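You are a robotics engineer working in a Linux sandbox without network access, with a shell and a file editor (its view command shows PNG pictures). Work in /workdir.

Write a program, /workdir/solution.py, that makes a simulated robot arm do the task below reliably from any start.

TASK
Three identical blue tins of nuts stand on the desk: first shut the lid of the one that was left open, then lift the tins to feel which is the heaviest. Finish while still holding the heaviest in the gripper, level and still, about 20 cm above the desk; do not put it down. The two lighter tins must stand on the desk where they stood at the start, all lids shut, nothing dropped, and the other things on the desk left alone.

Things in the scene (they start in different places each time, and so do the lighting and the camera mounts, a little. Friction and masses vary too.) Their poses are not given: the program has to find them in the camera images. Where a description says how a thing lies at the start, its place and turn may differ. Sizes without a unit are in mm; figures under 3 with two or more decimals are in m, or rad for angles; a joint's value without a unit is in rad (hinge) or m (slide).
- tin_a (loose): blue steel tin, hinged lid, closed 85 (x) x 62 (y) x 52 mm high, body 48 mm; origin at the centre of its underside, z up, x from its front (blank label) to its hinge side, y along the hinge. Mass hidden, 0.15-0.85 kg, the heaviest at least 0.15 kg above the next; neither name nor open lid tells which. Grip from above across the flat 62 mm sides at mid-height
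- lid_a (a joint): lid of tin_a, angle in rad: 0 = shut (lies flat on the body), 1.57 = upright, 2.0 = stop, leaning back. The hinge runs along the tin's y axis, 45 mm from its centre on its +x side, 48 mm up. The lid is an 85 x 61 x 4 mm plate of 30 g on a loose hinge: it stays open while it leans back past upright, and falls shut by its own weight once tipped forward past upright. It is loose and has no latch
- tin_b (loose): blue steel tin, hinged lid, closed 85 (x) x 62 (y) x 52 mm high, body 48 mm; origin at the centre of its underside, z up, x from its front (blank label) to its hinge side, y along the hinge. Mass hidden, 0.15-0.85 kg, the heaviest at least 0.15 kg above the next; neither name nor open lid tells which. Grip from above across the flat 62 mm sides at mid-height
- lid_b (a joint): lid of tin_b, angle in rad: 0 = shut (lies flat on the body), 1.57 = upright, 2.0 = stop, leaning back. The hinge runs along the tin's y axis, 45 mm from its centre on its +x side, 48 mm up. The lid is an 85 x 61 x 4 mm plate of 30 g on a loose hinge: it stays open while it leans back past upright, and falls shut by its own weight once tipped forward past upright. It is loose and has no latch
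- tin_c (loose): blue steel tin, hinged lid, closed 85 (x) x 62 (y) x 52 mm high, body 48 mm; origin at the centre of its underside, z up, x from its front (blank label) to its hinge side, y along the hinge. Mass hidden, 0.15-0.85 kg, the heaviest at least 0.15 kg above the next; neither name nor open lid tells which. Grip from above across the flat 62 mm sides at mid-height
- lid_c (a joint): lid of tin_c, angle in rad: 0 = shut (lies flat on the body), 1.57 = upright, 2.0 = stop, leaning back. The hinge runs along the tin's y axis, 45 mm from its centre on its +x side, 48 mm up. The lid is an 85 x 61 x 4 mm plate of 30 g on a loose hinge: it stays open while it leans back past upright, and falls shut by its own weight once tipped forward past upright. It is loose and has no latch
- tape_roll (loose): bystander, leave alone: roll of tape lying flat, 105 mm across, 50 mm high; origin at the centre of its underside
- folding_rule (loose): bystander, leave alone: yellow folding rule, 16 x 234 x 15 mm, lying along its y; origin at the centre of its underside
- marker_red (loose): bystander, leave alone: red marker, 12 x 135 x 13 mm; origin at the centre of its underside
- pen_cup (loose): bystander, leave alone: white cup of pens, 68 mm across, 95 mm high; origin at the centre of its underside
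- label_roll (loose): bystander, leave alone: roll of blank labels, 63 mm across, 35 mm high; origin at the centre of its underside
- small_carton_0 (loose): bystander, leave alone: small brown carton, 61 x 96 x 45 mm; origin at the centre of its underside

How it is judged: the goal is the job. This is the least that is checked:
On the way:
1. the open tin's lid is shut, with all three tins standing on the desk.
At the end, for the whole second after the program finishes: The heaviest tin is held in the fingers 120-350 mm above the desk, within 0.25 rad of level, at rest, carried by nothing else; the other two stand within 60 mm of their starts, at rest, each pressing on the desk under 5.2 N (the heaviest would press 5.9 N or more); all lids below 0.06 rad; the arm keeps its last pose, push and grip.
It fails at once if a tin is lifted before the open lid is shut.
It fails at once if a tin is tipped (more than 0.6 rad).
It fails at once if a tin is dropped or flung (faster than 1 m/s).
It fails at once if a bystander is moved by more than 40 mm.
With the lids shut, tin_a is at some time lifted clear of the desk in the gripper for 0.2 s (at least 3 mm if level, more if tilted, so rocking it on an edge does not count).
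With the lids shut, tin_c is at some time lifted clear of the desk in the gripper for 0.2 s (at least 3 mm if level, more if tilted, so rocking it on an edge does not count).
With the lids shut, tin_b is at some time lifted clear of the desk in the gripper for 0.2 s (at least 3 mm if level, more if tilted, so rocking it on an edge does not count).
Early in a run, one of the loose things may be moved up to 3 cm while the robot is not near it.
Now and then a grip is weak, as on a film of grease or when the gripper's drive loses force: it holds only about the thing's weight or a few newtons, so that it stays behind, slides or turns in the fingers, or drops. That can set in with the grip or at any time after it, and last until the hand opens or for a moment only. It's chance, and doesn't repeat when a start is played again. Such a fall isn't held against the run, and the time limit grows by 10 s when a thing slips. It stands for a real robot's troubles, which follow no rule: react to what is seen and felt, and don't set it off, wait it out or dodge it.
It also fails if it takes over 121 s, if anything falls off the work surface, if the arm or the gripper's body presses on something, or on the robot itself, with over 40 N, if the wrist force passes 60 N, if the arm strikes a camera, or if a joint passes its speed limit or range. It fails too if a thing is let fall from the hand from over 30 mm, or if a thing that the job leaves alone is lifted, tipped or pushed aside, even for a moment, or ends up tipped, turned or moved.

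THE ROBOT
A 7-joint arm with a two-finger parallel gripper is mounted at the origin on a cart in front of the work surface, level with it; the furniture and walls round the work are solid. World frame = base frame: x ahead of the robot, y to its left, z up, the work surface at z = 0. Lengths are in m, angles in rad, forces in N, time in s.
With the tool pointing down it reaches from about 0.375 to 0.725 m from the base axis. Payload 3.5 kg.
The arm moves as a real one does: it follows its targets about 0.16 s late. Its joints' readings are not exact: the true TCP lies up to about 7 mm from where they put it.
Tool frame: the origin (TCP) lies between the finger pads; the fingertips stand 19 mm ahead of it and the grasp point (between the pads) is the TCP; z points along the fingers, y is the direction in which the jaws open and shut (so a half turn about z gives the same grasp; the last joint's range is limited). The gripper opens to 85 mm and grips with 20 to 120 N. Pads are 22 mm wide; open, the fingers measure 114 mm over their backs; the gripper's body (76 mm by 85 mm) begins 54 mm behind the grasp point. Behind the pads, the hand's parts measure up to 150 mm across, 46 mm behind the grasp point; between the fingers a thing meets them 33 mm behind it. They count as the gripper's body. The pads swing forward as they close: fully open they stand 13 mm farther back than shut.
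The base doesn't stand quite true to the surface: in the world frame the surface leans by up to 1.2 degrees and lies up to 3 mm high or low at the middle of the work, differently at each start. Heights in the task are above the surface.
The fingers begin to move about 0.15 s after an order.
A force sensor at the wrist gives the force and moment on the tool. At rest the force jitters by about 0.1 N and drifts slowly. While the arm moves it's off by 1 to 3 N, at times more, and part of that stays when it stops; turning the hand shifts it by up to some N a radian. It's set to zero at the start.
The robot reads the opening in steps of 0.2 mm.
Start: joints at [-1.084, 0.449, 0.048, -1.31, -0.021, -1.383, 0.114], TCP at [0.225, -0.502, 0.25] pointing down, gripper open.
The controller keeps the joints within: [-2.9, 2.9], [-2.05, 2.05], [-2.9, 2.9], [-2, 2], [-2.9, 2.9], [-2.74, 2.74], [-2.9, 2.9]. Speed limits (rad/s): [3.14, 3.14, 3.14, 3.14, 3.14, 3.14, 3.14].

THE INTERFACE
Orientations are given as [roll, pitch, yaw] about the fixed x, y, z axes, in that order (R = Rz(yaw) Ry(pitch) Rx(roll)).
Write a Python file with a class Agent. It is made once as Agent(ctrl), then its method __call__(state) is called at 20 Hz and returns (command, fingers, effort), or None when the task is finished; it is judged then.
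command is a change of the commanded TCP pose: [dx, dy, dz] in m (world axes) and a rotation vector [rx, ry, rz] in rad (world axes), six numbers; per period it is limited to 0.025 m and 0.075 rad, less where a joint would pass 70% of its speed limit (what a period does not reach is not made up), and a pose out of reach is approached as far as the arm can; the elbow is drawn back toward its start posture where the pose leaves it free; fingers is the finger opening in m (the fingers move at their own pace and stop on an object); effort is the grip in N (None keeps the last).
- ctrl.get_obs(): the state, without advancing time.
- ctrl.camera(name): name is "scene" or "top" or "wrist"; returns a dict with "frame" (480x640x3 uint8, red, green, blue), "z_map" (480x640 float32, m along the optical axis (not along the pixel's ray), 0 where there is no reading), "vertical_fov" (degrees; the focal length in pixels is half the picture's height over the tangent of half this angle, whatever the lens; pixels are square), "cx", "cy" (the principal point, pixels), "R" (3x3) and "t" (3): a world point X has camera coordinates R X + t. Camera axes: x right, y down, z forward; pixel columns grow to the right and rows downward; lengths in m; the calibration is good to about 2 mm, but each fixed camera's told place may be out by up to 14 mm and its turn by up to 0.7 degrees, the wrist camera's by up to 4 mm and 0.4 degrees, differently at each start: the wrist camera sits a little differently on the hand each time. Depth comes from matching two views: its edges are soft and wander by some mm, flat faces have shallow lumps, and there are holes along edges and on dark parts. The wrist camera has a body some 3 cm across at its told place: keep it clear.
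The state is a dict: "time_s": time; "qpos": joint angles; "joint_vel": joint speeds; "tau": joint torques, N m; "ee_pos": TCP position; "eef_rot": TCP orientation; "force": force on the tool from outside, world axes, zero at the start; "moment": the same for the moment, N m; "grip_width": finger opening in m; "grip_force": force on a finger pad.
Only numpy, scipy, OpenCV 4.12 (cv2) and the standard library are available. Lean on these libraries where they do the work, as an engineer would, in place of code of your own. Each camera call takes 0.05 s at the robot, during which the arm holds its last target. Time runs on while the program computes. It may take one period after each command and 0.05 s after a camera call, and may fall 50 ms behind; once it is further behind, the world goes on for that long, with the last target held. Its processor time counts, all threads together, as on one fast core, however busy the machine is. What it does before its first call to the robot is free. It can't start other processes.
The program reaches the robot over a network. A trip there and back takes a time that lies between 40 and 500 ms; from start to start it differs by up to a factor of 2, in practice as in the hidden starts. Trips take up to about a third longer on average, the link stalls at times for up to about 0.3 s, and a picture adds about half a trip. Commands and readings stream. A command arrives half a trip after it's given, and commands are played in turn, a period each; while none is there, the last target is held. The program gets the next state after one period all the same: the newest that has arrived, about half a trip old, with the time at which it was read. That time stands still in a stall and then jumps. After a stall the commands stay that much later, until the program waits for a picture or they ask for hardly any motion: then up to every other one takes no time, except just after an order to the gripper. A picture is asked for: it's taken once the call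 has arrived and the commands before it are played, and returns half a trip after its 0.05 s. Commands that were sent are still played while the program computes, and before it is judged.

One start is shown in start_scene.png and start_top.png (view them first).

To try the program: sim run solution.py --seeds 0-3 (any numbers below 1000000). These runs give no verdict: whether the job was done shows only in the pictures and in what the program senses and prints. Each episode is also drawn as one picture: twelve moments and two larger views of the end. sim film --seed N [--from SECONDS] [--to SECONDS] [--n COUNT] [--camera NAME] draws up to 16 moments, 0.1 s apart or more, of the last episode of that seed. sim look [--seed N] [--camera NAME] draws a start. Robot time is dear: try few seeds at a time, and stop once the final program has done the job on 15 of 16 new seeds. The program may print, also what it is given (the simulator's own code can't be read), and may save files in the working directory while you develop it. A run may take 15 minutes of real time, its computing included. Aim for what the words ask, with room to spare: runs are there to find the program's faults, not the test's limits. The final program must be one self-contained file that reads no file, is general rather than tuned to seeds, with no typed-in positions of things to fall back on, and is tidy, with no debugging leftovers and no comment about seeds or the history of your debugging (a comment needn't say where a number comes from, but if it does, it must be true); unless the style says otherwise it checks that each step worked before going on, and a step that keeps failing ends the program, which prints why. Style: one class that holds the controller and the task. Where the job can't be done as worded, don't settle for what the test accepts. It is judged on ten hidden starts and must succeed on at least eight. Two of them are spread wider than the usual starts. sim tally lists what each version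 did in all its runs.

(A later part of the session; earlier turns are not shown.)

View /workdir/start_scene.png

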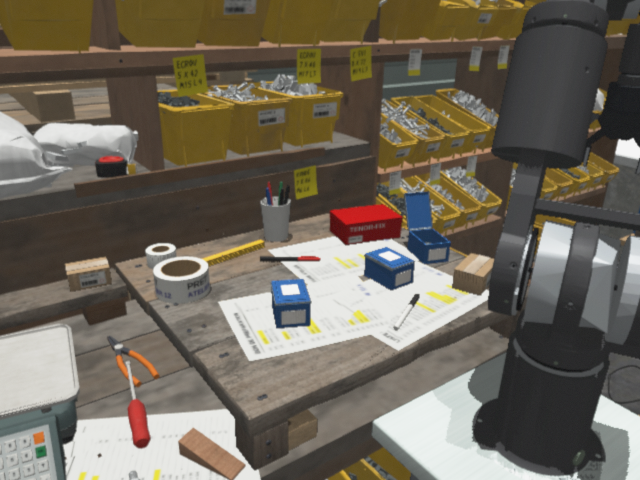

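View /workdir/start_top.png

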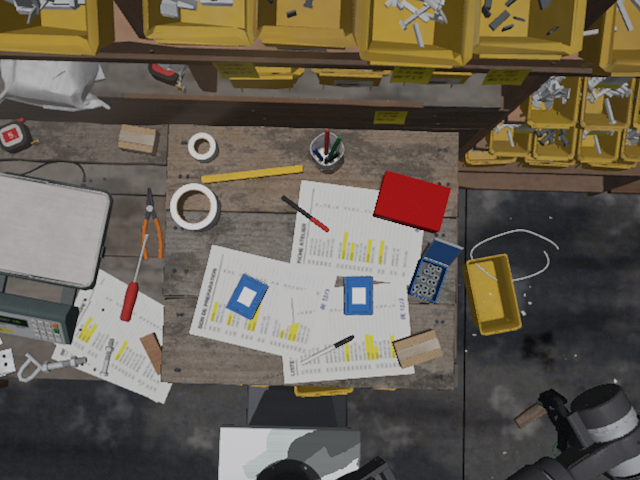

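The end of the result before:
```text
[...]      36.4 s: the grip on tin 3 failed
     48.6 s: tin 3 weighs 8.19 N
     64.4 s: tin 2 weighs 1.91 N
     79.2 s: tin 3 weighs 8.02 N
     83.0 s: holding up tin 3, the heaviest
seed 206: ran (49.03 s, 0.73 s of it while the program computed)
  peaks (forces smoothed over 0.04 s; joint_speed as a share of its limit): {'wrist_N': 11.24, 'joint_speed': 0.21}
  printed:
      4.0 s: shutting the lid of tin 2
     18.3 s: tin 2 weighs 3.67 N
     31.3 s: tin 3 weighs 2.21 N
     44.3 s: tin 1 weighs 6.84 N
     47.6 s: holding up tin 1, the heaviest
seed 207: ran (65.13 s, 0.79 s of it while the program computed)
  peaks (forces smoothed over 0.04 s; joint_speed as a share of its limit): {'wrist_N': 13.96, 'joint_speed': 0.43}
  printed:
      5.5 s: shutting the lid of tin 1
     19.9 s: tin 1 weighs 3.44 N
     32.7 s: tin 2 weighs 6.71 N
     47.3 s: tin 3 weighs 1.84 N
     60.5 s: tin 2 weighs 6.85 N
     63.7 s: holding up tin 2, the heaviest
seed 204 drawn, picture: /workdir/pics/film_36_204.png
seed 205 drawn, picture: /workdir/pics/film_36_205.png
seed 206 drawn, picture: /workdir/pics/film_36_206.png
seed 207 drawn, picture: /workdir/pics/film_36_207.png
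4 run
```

```bash
cd /workdir; sim run solution.py --seeds 208-211; sim run solution.py --seeds 212-215; python3 - <<'E'
import cv2,glob,numpy as np
I=[cv2.resize(cv2.imread(glob.glob(f'pics/film_*_{s}.png')[0])[675:],None,fx=.8,fy=.8,interpolation=cv2.INTER_AREA) for s in range(200,216)]
for k in (0,1): cv2.imwrite(f'dev/e{k}.png',np.vstack([np.hstack(I[i:i+2]) for i in range(8*k,8*k+8,2)]))
E
```

View /workdir/dev/e0.png

View /workdir/dev/e1.png

```text
seed 208: ran (51.21 s, 0.66 s of it while the program computed)
  peaks (forces smoothed over 0.04 s; joint_speed as a share of its limit): {'wrist_N': 12.81, 'joint_speed': 0.27}
  printed:
      5.5 s: shutting the lid of tin 2
     20.2 s: tin 2 weighs 3.93 N
     33.3 s: tin 1 weighs 1.95 N
     46.6 s: tin 3 weighs 7.71 N
     49.8 s: holding up tin 3, the heaviest
seed 209: ran (69.52 s, 0.84 s of it while the program computed)
  peaks (forces smoothed over 0.04 s; joint_speed as a share of its limit): {'wrist_N': 11.19, 'joint_speed': 0.27}
  printed:
      5.7 s: shutting the lid of tin 2
     21.7 s: tin 2 weighs 3.99 N
     35.5 s: tin 1 weighs 7.40 N
     51.1 s: tin 3 weighs 1.85 N
     64.6 s: tin 1 weighs 7.34 N
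     68.1 s: holding up tin 1, the heaviest
seed 210: ran (54.46 s, 0.56 s of it while the program computed)
  peaks (forces smoothed over 0.04 s; joint_speed as a share of its limit): {'wrist_N': 9.37, 'joint_speed': 0.33}
  printed:
      4.7 s: shutting the lid of tin 3
     21.3 s: tin 3 weighs 3.79 N
     35.0 s: tin 1 weighs 1.90 N
     49.7 s: tin 2 weighs 5.95 N
     53.1 s: holding up tin 2, the heaviest
seed 211: ran (53.61 s, 0.62 s of it while the program computed)
  peaks (forces smoothed over 0.04 s; joint_speed as a share of its limit): {'wrist_N': 12.89, 'joint_speed': 0.57}
  printed:
      5.3 s: shutting the lid of tin 1
     21.1 s: tin 1 weighs 4.19 N
     34.6 s: tin 3 weighs 1.79 N
     48.8 s: tin 2 weighs 8.03 N
     52.2 s: holding up tin 2, the heaviest
seed 208 drawn, picture: /workdir/pics/film_40_208.png
seed 209 drawn, picture: /workdir/pics/film_40_209.png
seed 210 drawn, picture: /workdir/pics/film_40_210.png
seed 211 drawn, picture: /workdir/pics/film_40_211.png
4 run
seed 212: ran (67.65 s, 0.78 s of it while the program computed)
  peaks (forces smoothed over 0.04 s; joint_speed as a share of its limit): {'wrist_N': 12.92, 'joint_speed': 0.26}
  printed:
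      5.6 s: shutting the lid of tin 1
     22.0 s: the grip on tin 1 failed
     33.9 s: tin 1 weighs 4.36 N
     48.1 s: tin 2 weighs 1.63 N
     62.6 s: tin 3 weighs 7.67 N
     66.2 s: holding up tin 3, the heaviest
seed 213: ran (49.81 s, 0.71 s of it while the program computed)
  peaks (forces smoothed over 0.04 s; joint_speed as a share of its limit): {'wrist_N': 12.43, 'joint_speed': 0.24}
  printed:
      4.7 s: shutting the lid of tin 2
     18.8 s: tin 2 weighs 3.65 N
     31.7 s: tin 3 weighs 1.93 N
     45.2 s: tin 1 weighs 8.15 N
     48.4 s: holding up tin 1, the heaviest
seed 214: ran (70.12 s, 0.96 s of it while the program computed)
  peaks (forces smoothed over 0.04 s; joint_speed as a share of its limit): {'wrist_N': 11.83, 'joint_speed': 0.45}
  printed:
      5.4 s: shutting the lid of tin 3
     21.3 s: tin 3 weighs 3.59 N
     36.8 s: tin 2 weighs 7.79 N
     51.1 s: tin 1 weighs 2.38 N
     65.1 s: tin 2 weighs 7.48 N
     68.7 s: holding up tin 2, the heaviest
seed 215: ran (79.5 s, 1.03 s of it while the program computed)
  peaks (forces smoothed over 0.04 s; joint_speed as a share of its limit): {'wrist_N': 12.65, 'joint_speed': 0.28}
  printed:
      4.9 s: shutting the lid of tin 1
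     21.9 s: tin 1 weighs 4.11 N
     35.1 s: tin 3 weighs 7.97 N
     49.4 s: tin 2 weighs 1.87 N
     63.6 s: the grip on tin 3 failed
     74.7 s: tin 3 weighs 7.78 N
     78.1 s: holding up tin 3, the heaviest
seed 212 drawn, picture: /workdir/pics/film_44_212.png
seed 213 drawn, picture: /workdir/pics/film_44_213.png
seed 214 drawn, picture: /workdir/pics/film_44_214.png
seed 215 drawn, picture: /workdir/pics/film_44_215.png
4 run
```

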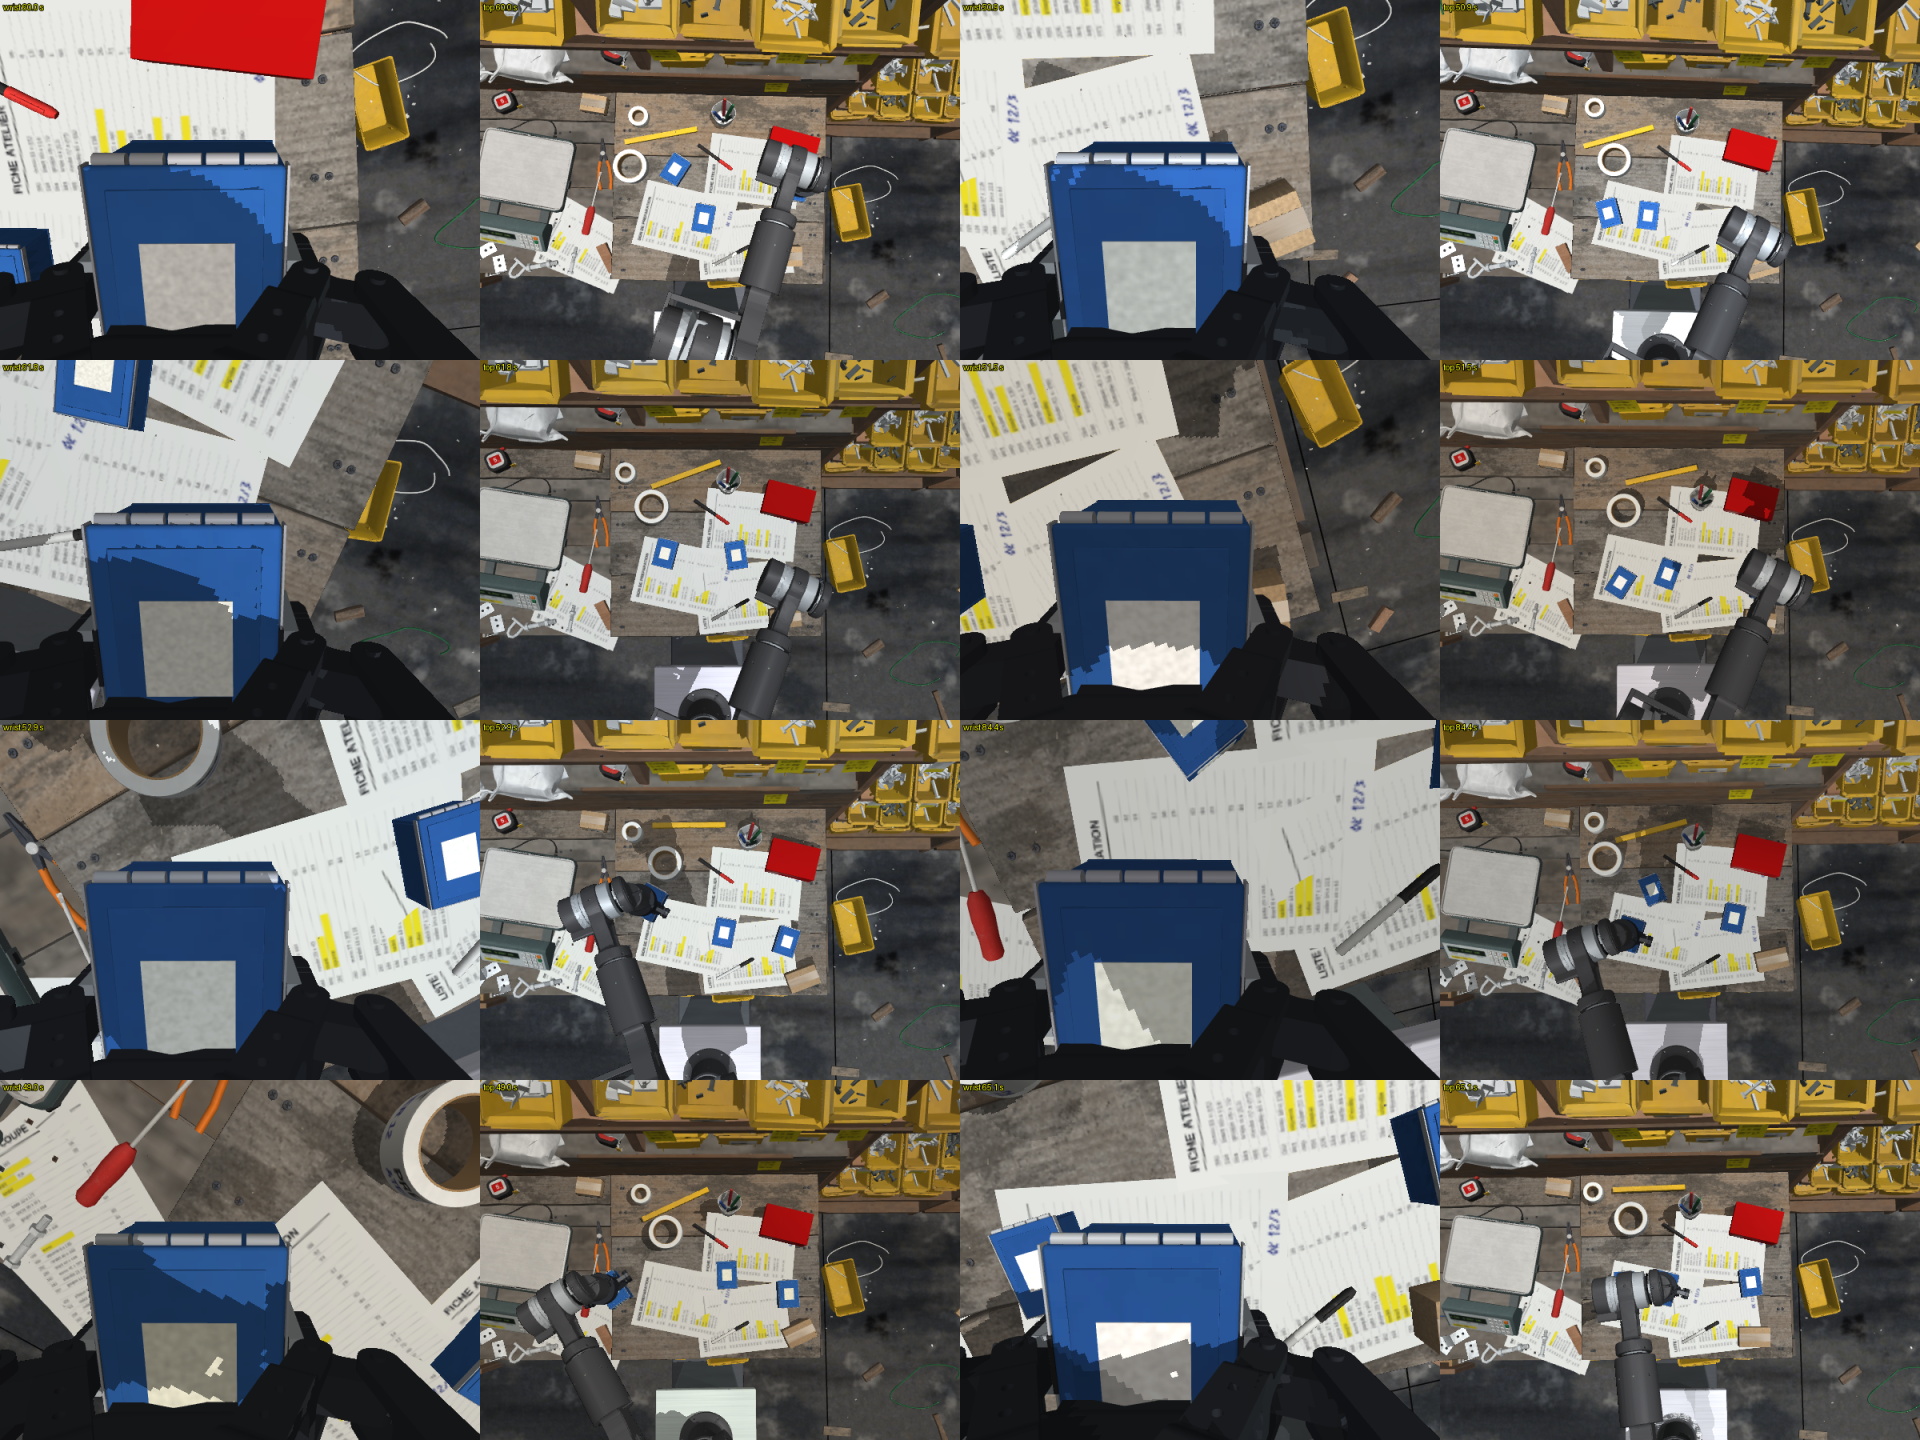

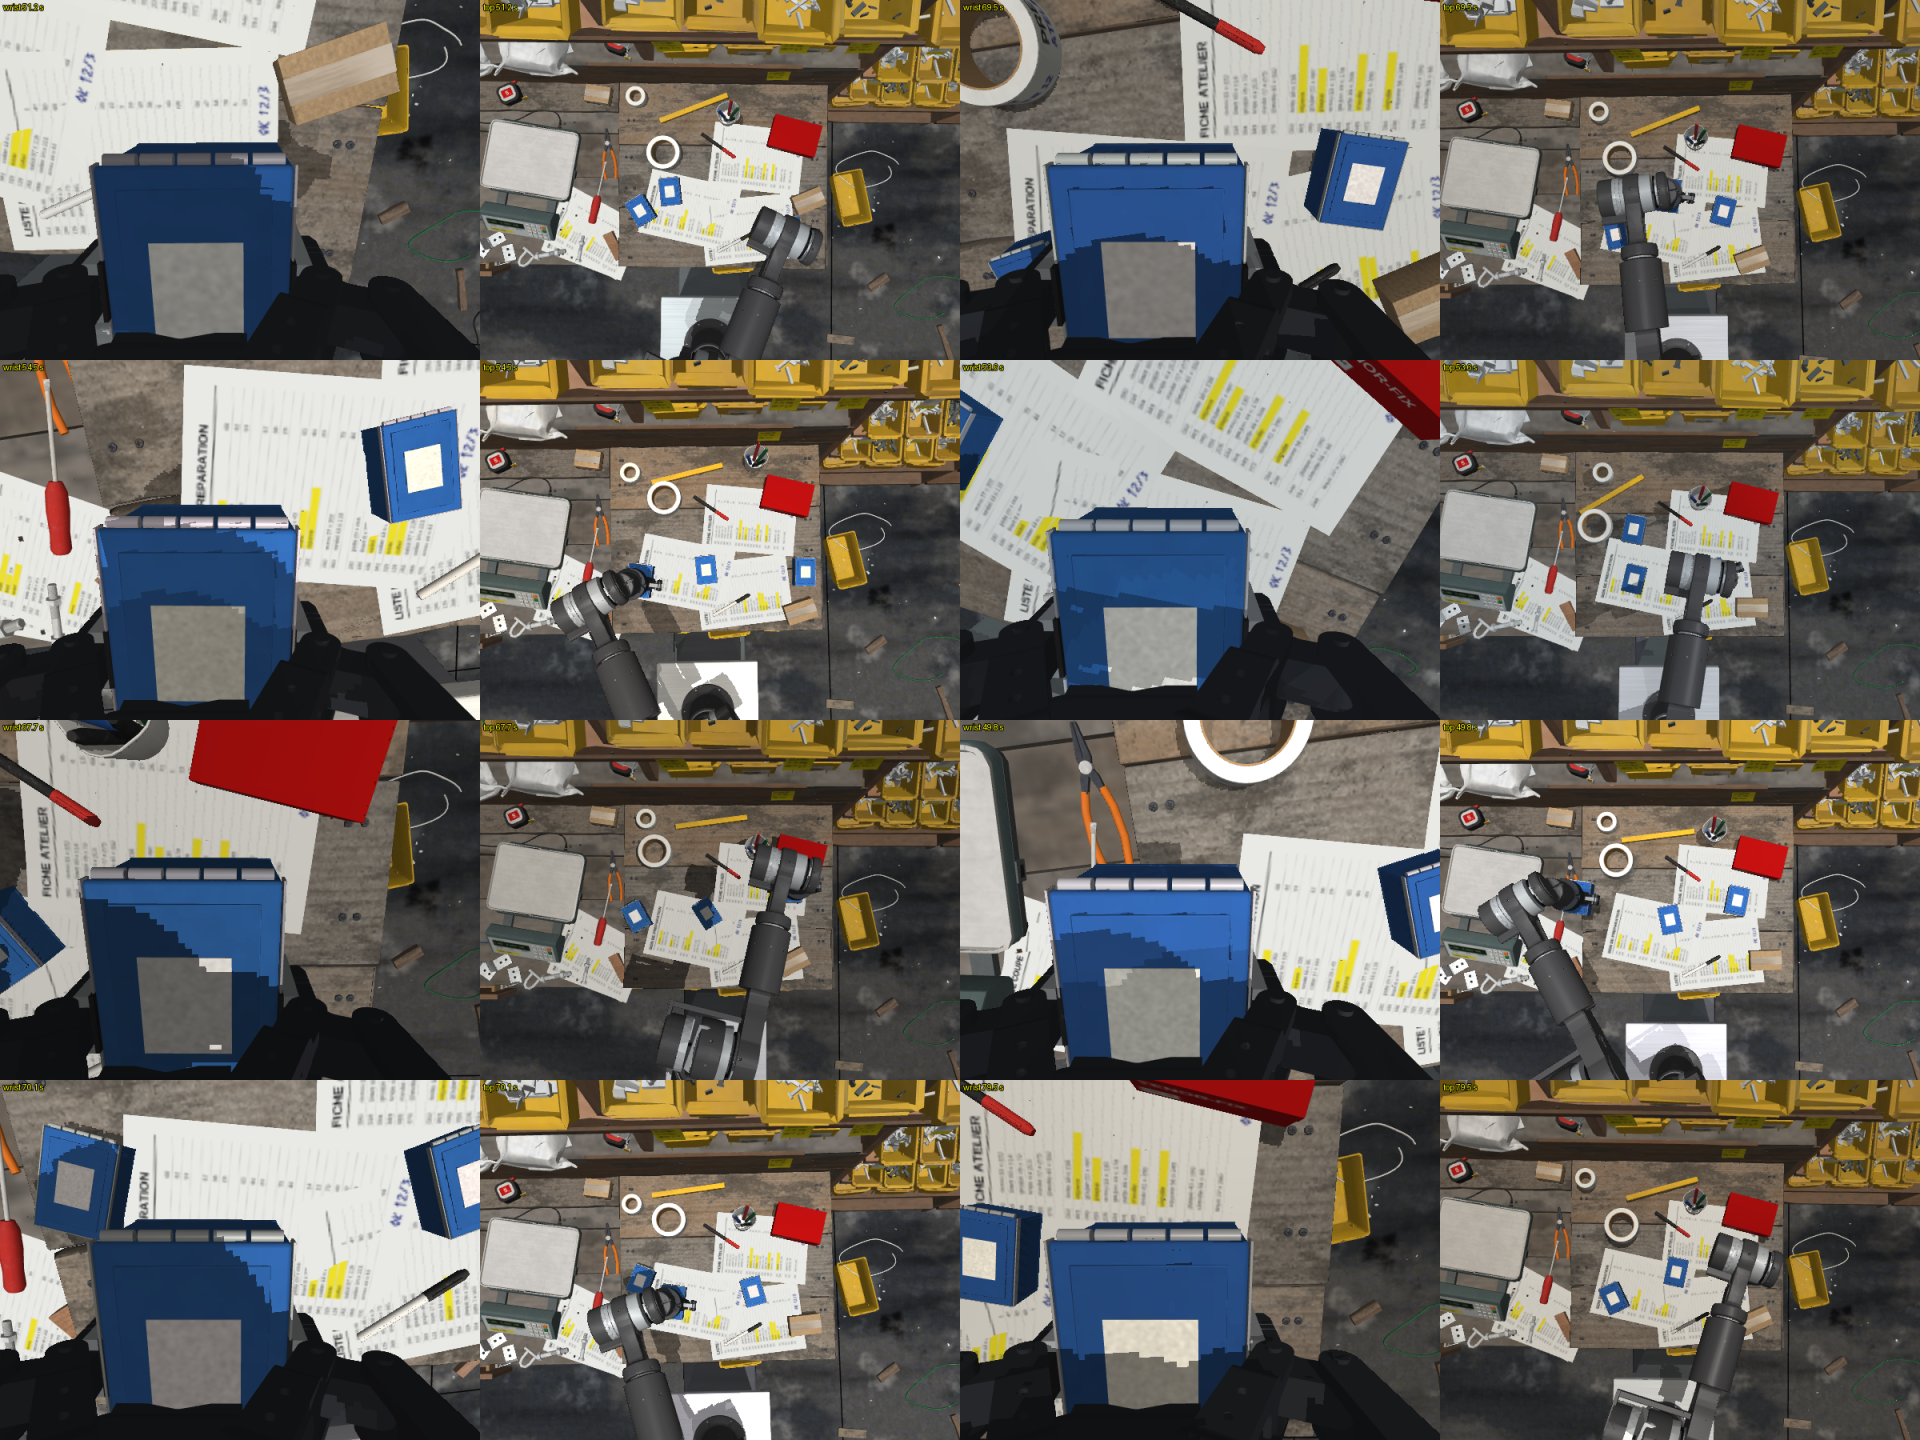

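```bash
cd /workdir; for s in $(seq 200 215); do sim look --seed $s --camera top; done | awk '{print $2}' > dev/looks; python3 - <<'E'
import cv2,glob,numpy as np
o=[]
for s,f in zip(range(200,216),open('dev/looks')):
    e=cv2.resize(cv2.imread(glob.glob(f'pics/film_*_{s}.png')[0])[675:,600:],(640,480)); a=cv2.imread(f.strip())
    g=lambda x:(lambda y:np.clip(y*120/y[130:380,180:450].mean(),0,255).astype('u1'))(x[...,2].astype(float))
    o.append(cv2.resize(np.dstack([g(e),g(e),g(a)])[100:400,150:490],None,fx=1.35,fy=1.35))
cv2.imwrite('dev/o.png',np.vstack([np.hstack(o[i:i+4]) for i in range(0,16,4)]))
E
sim tally; sed -n 1,185p solution.py; awk 'length>100' solution.py
```

View /workdir/dev/o.png

```text
version 1, dev/cap.py: 8 runs, on seeds 0-7; peak wrist force 0 N, highest fall 0 mm, largest shift of a thing to be left alone 0 mm
version 2, dev/run.py: 2 runs, on seeds 0-1; peak wrist force 19 N, highest fall 0 mm, largest shift of a thing to be left alone 0 mm
version 3, dev/run.py: 4 runs, on seeds 24,33,36,39; peak wrist force 20 N, highest fall 0 mm, largest shift of a thing to be left alone 0 mm
version 4, dev/run.py: 2 runs, on seeds 41,44; peak wrist force 13 N, highest fall 0 mm, largest shift of a thing to be left alone 0 mm
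version 5, dev/run.py: 2 runs, on seeds 22,34; peak wrist force 13 N, highest fall 0 mm, largest shift of a thing to be left alone 0 mm
version 6, solution.py: 8 runs, on seeds 100-107; peak wrist force 14 N, highest fall 0 mm, largest shift of a thing to be left alone 0 mm
version 7, dev/run.py: 1 runs, on seeds 100; peak wrist force 2 N, highest fall 0 mm, largest shift of a thing to be left alone 0 mm
version 8, dev/run.py: 1 runs, on seeds 100; peak wrist force 15 N, highest fall 0 mm, largest shift of a thing to be left alone 0 mm
version 9, solution.py as it stands: 16 runs, on seeds 200-215; peak wrist force 16 N, highest fall 0 mm, largest shift of a thing to be left alone 0 mm
"""Shut the open tin, weigh the three tins in the hand, and hold up the heaviest.

The top camera finds the tins; the wrist camera places each one exactly just before it is
touched, and checks that it keeps its seat in the fingers. The wrist force sensor weighs.
"""
import itertools
from types import SimpleNamespace

import cv2
import numpy as np
from scipy import ndimage
from scipy.optimize import least_squares
from scipy.spatial.transform import Rotation

PERIOD = 0.05
UP = np.array([0.0, 0.0, 1.0])
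HOLD = np.zeros(6)

# The tin, in its own frame.
LENGTH, WIDTH, HEIGHT, BODY_HEIGHT = 0.085, 0.062, 0.052, 0.048
HINGE_X, LID_LENGTH, LID_STOP = 0.045, 0.085, 2.0
LID_LIP_ANGLE = 0.07  # seen from above, the lid's grey lip hides this much of its lean

# The hand. Its outline is given at several distances behind the TCP: half its size across
# the pads, and how far it stands out beyond a pad's face.
FULL_OPEN, FINGERTIP, PAD_WIDTH = 0.085, 0.019, 0.022
OUTLINE_BEHIND = (0.018, 0.046, 0.054)
OUTLINE_ACROSS = (0.013, 0.020, 0.038)
OUTLINE_BEYOND = (0.0145, 0.0325, 0.0325)
FIRM_GRIP, LIGHT_GRIP = 70.0, 22.0

# Heights above the desk: of the TCP, then of the tin's underside.
HOVER_HEIGHT, GRASP_HEIGHT = 0.20, 0.027
WEIGH_HEIGHT, SHOW_HEIGHT = 0.018, 0.20

WORK_AREA = np.array([[0.25, -0.42], [0.82, 0.42]])  # lower and upper bounds of x and y
PLAN_CELL, HINGE_GAP = 0.002, 0.010  # the plan's grid, and the gaps in a tin that it bridges
GOOD_FIT = 0.005  # mean distance between a tin's outline and the model's
CLEAR_MARGIN = 1.0  # N; a smaller lead in weight is measured again
LAST_REWEIGH = 70.0  # s; later there is no time left for that
ATTEMPTS = 4


class Agent:
    """The task is a generator that yields one change of pose per control period."""

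    def __init__(self, ctrl):
        self.ctrl = ctrl
        self.state = None
        self.pos = self.rot = None  # the commanded TCP pose
        self.fingers, self.effort = FULL_OPEN, LIGHT_GRIP
        self.tins = []
        self.task = self.run()

    def __call__(self, state):
        self.state = state
        try:
            return next(self.task), self.fingers, self.effort
        except StopIteration:
            return None
        except RuntimeError as error:
            self.say(f"giving up: {error}")
            return None

    def say(self, text):
        print(f"{self.state['time_s']:5.1f} s: {text}")

    # ------------------------------------------------------------------ the task

    def run(self):
        self.pos, self.rot = self.measured_pose()
        self.survey()
        for tin in [tin for tin in self.tins if tin.is_open] or self.tins:
            yield from self.shut_lid(tin)
        tin = self.next_tin()
        while True:
            yield from self.pick_up(tin)
            if self.next_tin() is tin and self.is_decided():
                if (yield from self.hold_up(tin)):
                    self.say(f"holding up tin {tin.number}, the heaviest")
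                    return
            else:
                yield from self.put_down(tin)
                yield from self.shut_lid(tin)  # confirms that it stands, with its lid shut
            tin = self.next_tin()

    def ranking(self):
        return sorted(self.tins, key=lambda tin: -np.mean(tin.weights))

    def is_decided(self):
        """Whether all tins are weighed and more weighing would be needless or too late."""
        if not all(tin.weights for tin in self.tins):
            return False
        first, second = self.ranking()[:2]
        return (np.mean(first.weights) - np.mean(second.weights) > CLEAR_MARGIN
                or min(len(first.weights), len(second.weights)) >= 2
                or self.state["time_s"] > LAST_REWEIGH)

    def next_tin(self):
        """The nearest unweighed tin, else one of two close rivals, else the heaviest."""
        unweighed = [tin for tin in self.tins if not tin.weights]
        if unweighed:
            return min(unweighed, key=lambda tin: np.linalg.norm(tin.pos - self.pos))
        first, second = self.ranking()[:2]
        return first if self.is_decided() or len(second.weights) > len(first.weights) else second

    def shut_lid(self, tin):
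        """Shut the lid if it is open; return a view from above that shows it shut."""
        view = yield from self.inspect(tin)
        for _ in range(ATTEMPTS):
            if not tin.is_open:
                break
            self.say(f"shutting the lid of tin {tin.number}")
            yield from self.tip_lid(tin, view)
            view = yield from self.inspect(tin)
        if tin.is_open:
            raise RuntimeError(f"the lid of tin {tin.number} does not shut")
        return view

    def tip_lid(self, tin, view):
        """Reach behind the lid with shut fingers and draw it forward past upright."""
        frame = Rotation.from_euler("z", tin.yaw)
        back = frame.apply([1.0, 0.0, 0.0])
        spot = self.plan_lid_push(tin, view)
        behind = tin.pos + frame.apply(spot)
        ahead = tin.pos + frame.apply([0.015, spot[1], spot[2] + 0.004])

        # Far from the base the fingers point outward, which lengthens the reach.
        lean = np.clip((np.hypot(*behind[:2]) - 0.62) / 0.3, 0.0, 0.55) * (back @ behind > 0)
        rot = Rotation.from_rotvec(lean * np.cross(back, UP)) * self.hand_rotation(tin)
        to_tcp = rot.apply([0.0, 0.0, -FINGERTIP])
        behind += to_tcp + 0.02 * np.tan(lean) * back

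        self.fingers = 0.0
        yield from self.move(behind + 0.06 * UP, rot)
        yield from self.set_fingers(0.0)
        yield from self.move(behind, speed=0.12)
        yield from self.glide(ahead + to_tcp, rot, speed=0.10)
        yield from self.glide(self.pos + 0.05 * UP, rot, speed=0.25)

    def pick_up(self, tin):
        """Lift the tin just clear of the desk and weigh it; grip it afresh if it slips."""
        while True:
            view = yield from self.shut_lid(tin)
            tin.grasp, tin.opening = self.plan_grasp(tin, view)
            self.fingers = tin.opening
            yield from self.move(tin.grasp + 0.055 * UP, self.hand_rotation(tin))
            yield from self.set_fingers(tin.opening)
            yield from self.move(tin.grasp, speed=0.10)
            tare = yield from self.vertical_force(10)
            # A light grip gives way if the tin meets the desk early on its way back down.
            off_centre = np.linalg.norm((tin.grasp - tin.pos)[:2]) > 0.015
            self.effort = FIRM_GRIP if off_centre or tin.failures > 1 else LIGHT_GRIP
            yield from self.set_fingers(0.0)
            tin.seat = tin.first_seat = self.seat_in_hand()
            if tin.seat is not None:
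                yield from self.move(tin.grasp + WEIGH_HEIGHT * UP, speed=0.04)
                weight = tare - (yield from self.vertical_force(16))
                if self.keeps_seat(tin):
                    tin.weights.append(weight)
                    self.say(f"tin {tin.number} weighs {weight:.2f} N")
                    return
            yield from self.recover(tin)

    def hold_up(self, tin):
        """Tighten the grip and raise the tin; True if it stays firmly held, else set it back."""
        self.effort = FIRM_GRIP
        deadline = self.state["time_s"] + 2.0
        while not self.grip_is_firm() and self.state["time_s"] < deadline:
            yield HOLD
        yield from self.glide(tin.grasp + SHOW_HEIGHT * UP, self.rot, speed=0.13,
                              go_on=self.grip_is_firm)
        yield from self.settle()
        height = self.pos[2] - tin.grasp[2]
        if self.keeps_seat(tin) and self.grip_is_firm() and height > SHOW_HEIGHT - 0.02:
            return True
        yield from self.recover(tin)
        return False

    def recover(self, tin):
        """Let go of a badly held tin on the desk, ready for another try."""
        self.say(f"the grip on tin {tin.number} failed")
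        yield from self.put_down(tin)
        tin.failures += 1
        if tin.failures >= ATTEMPTS:
```

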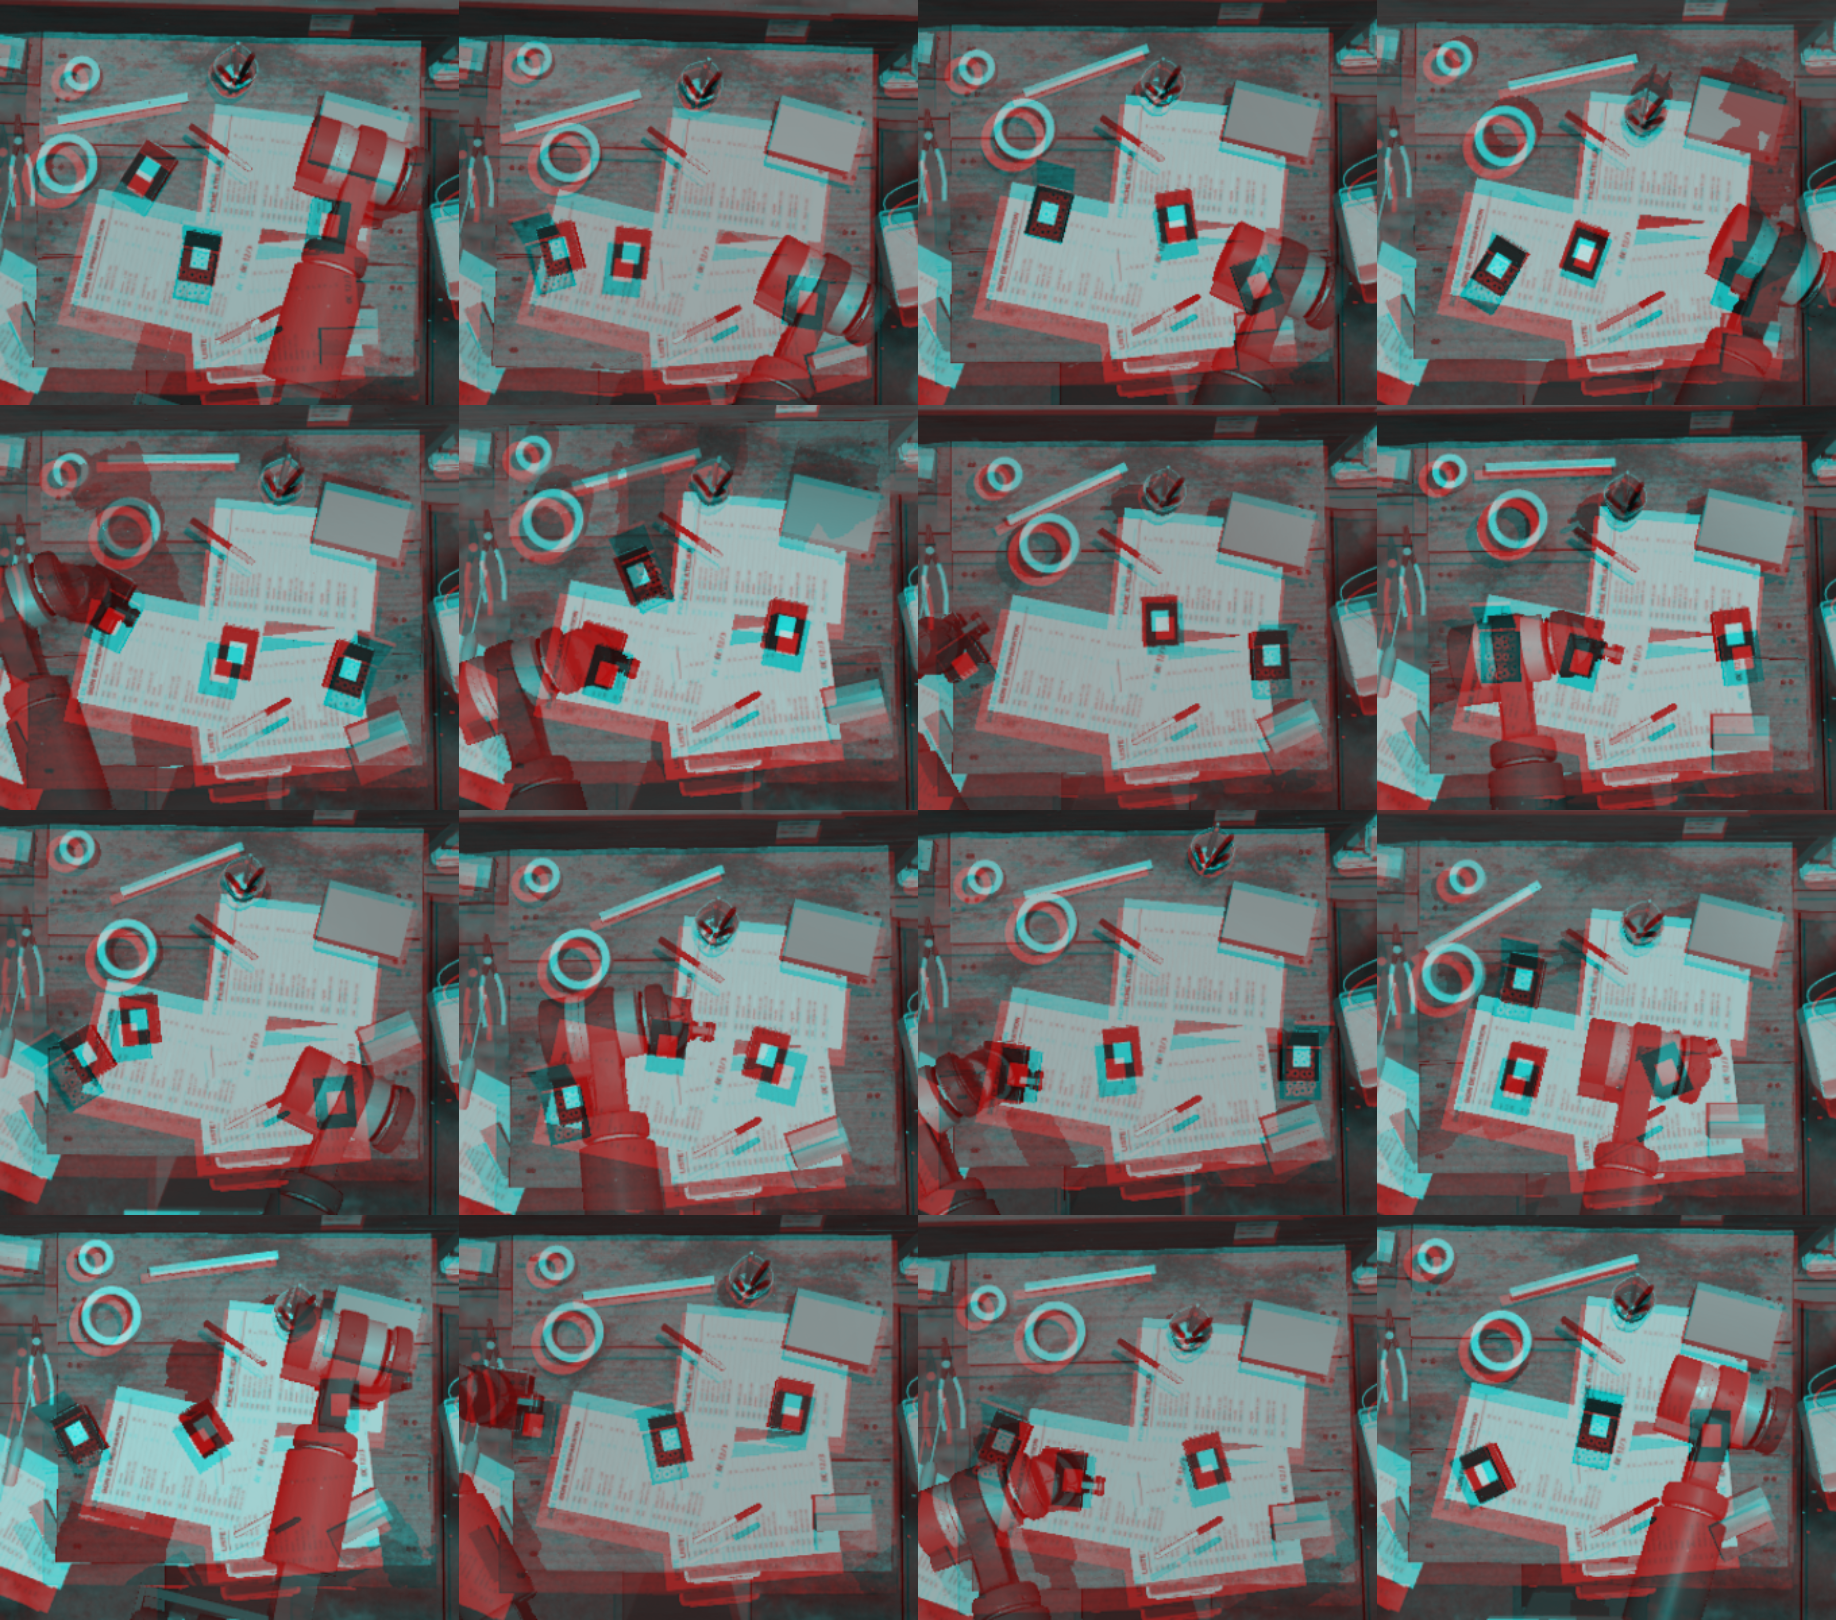

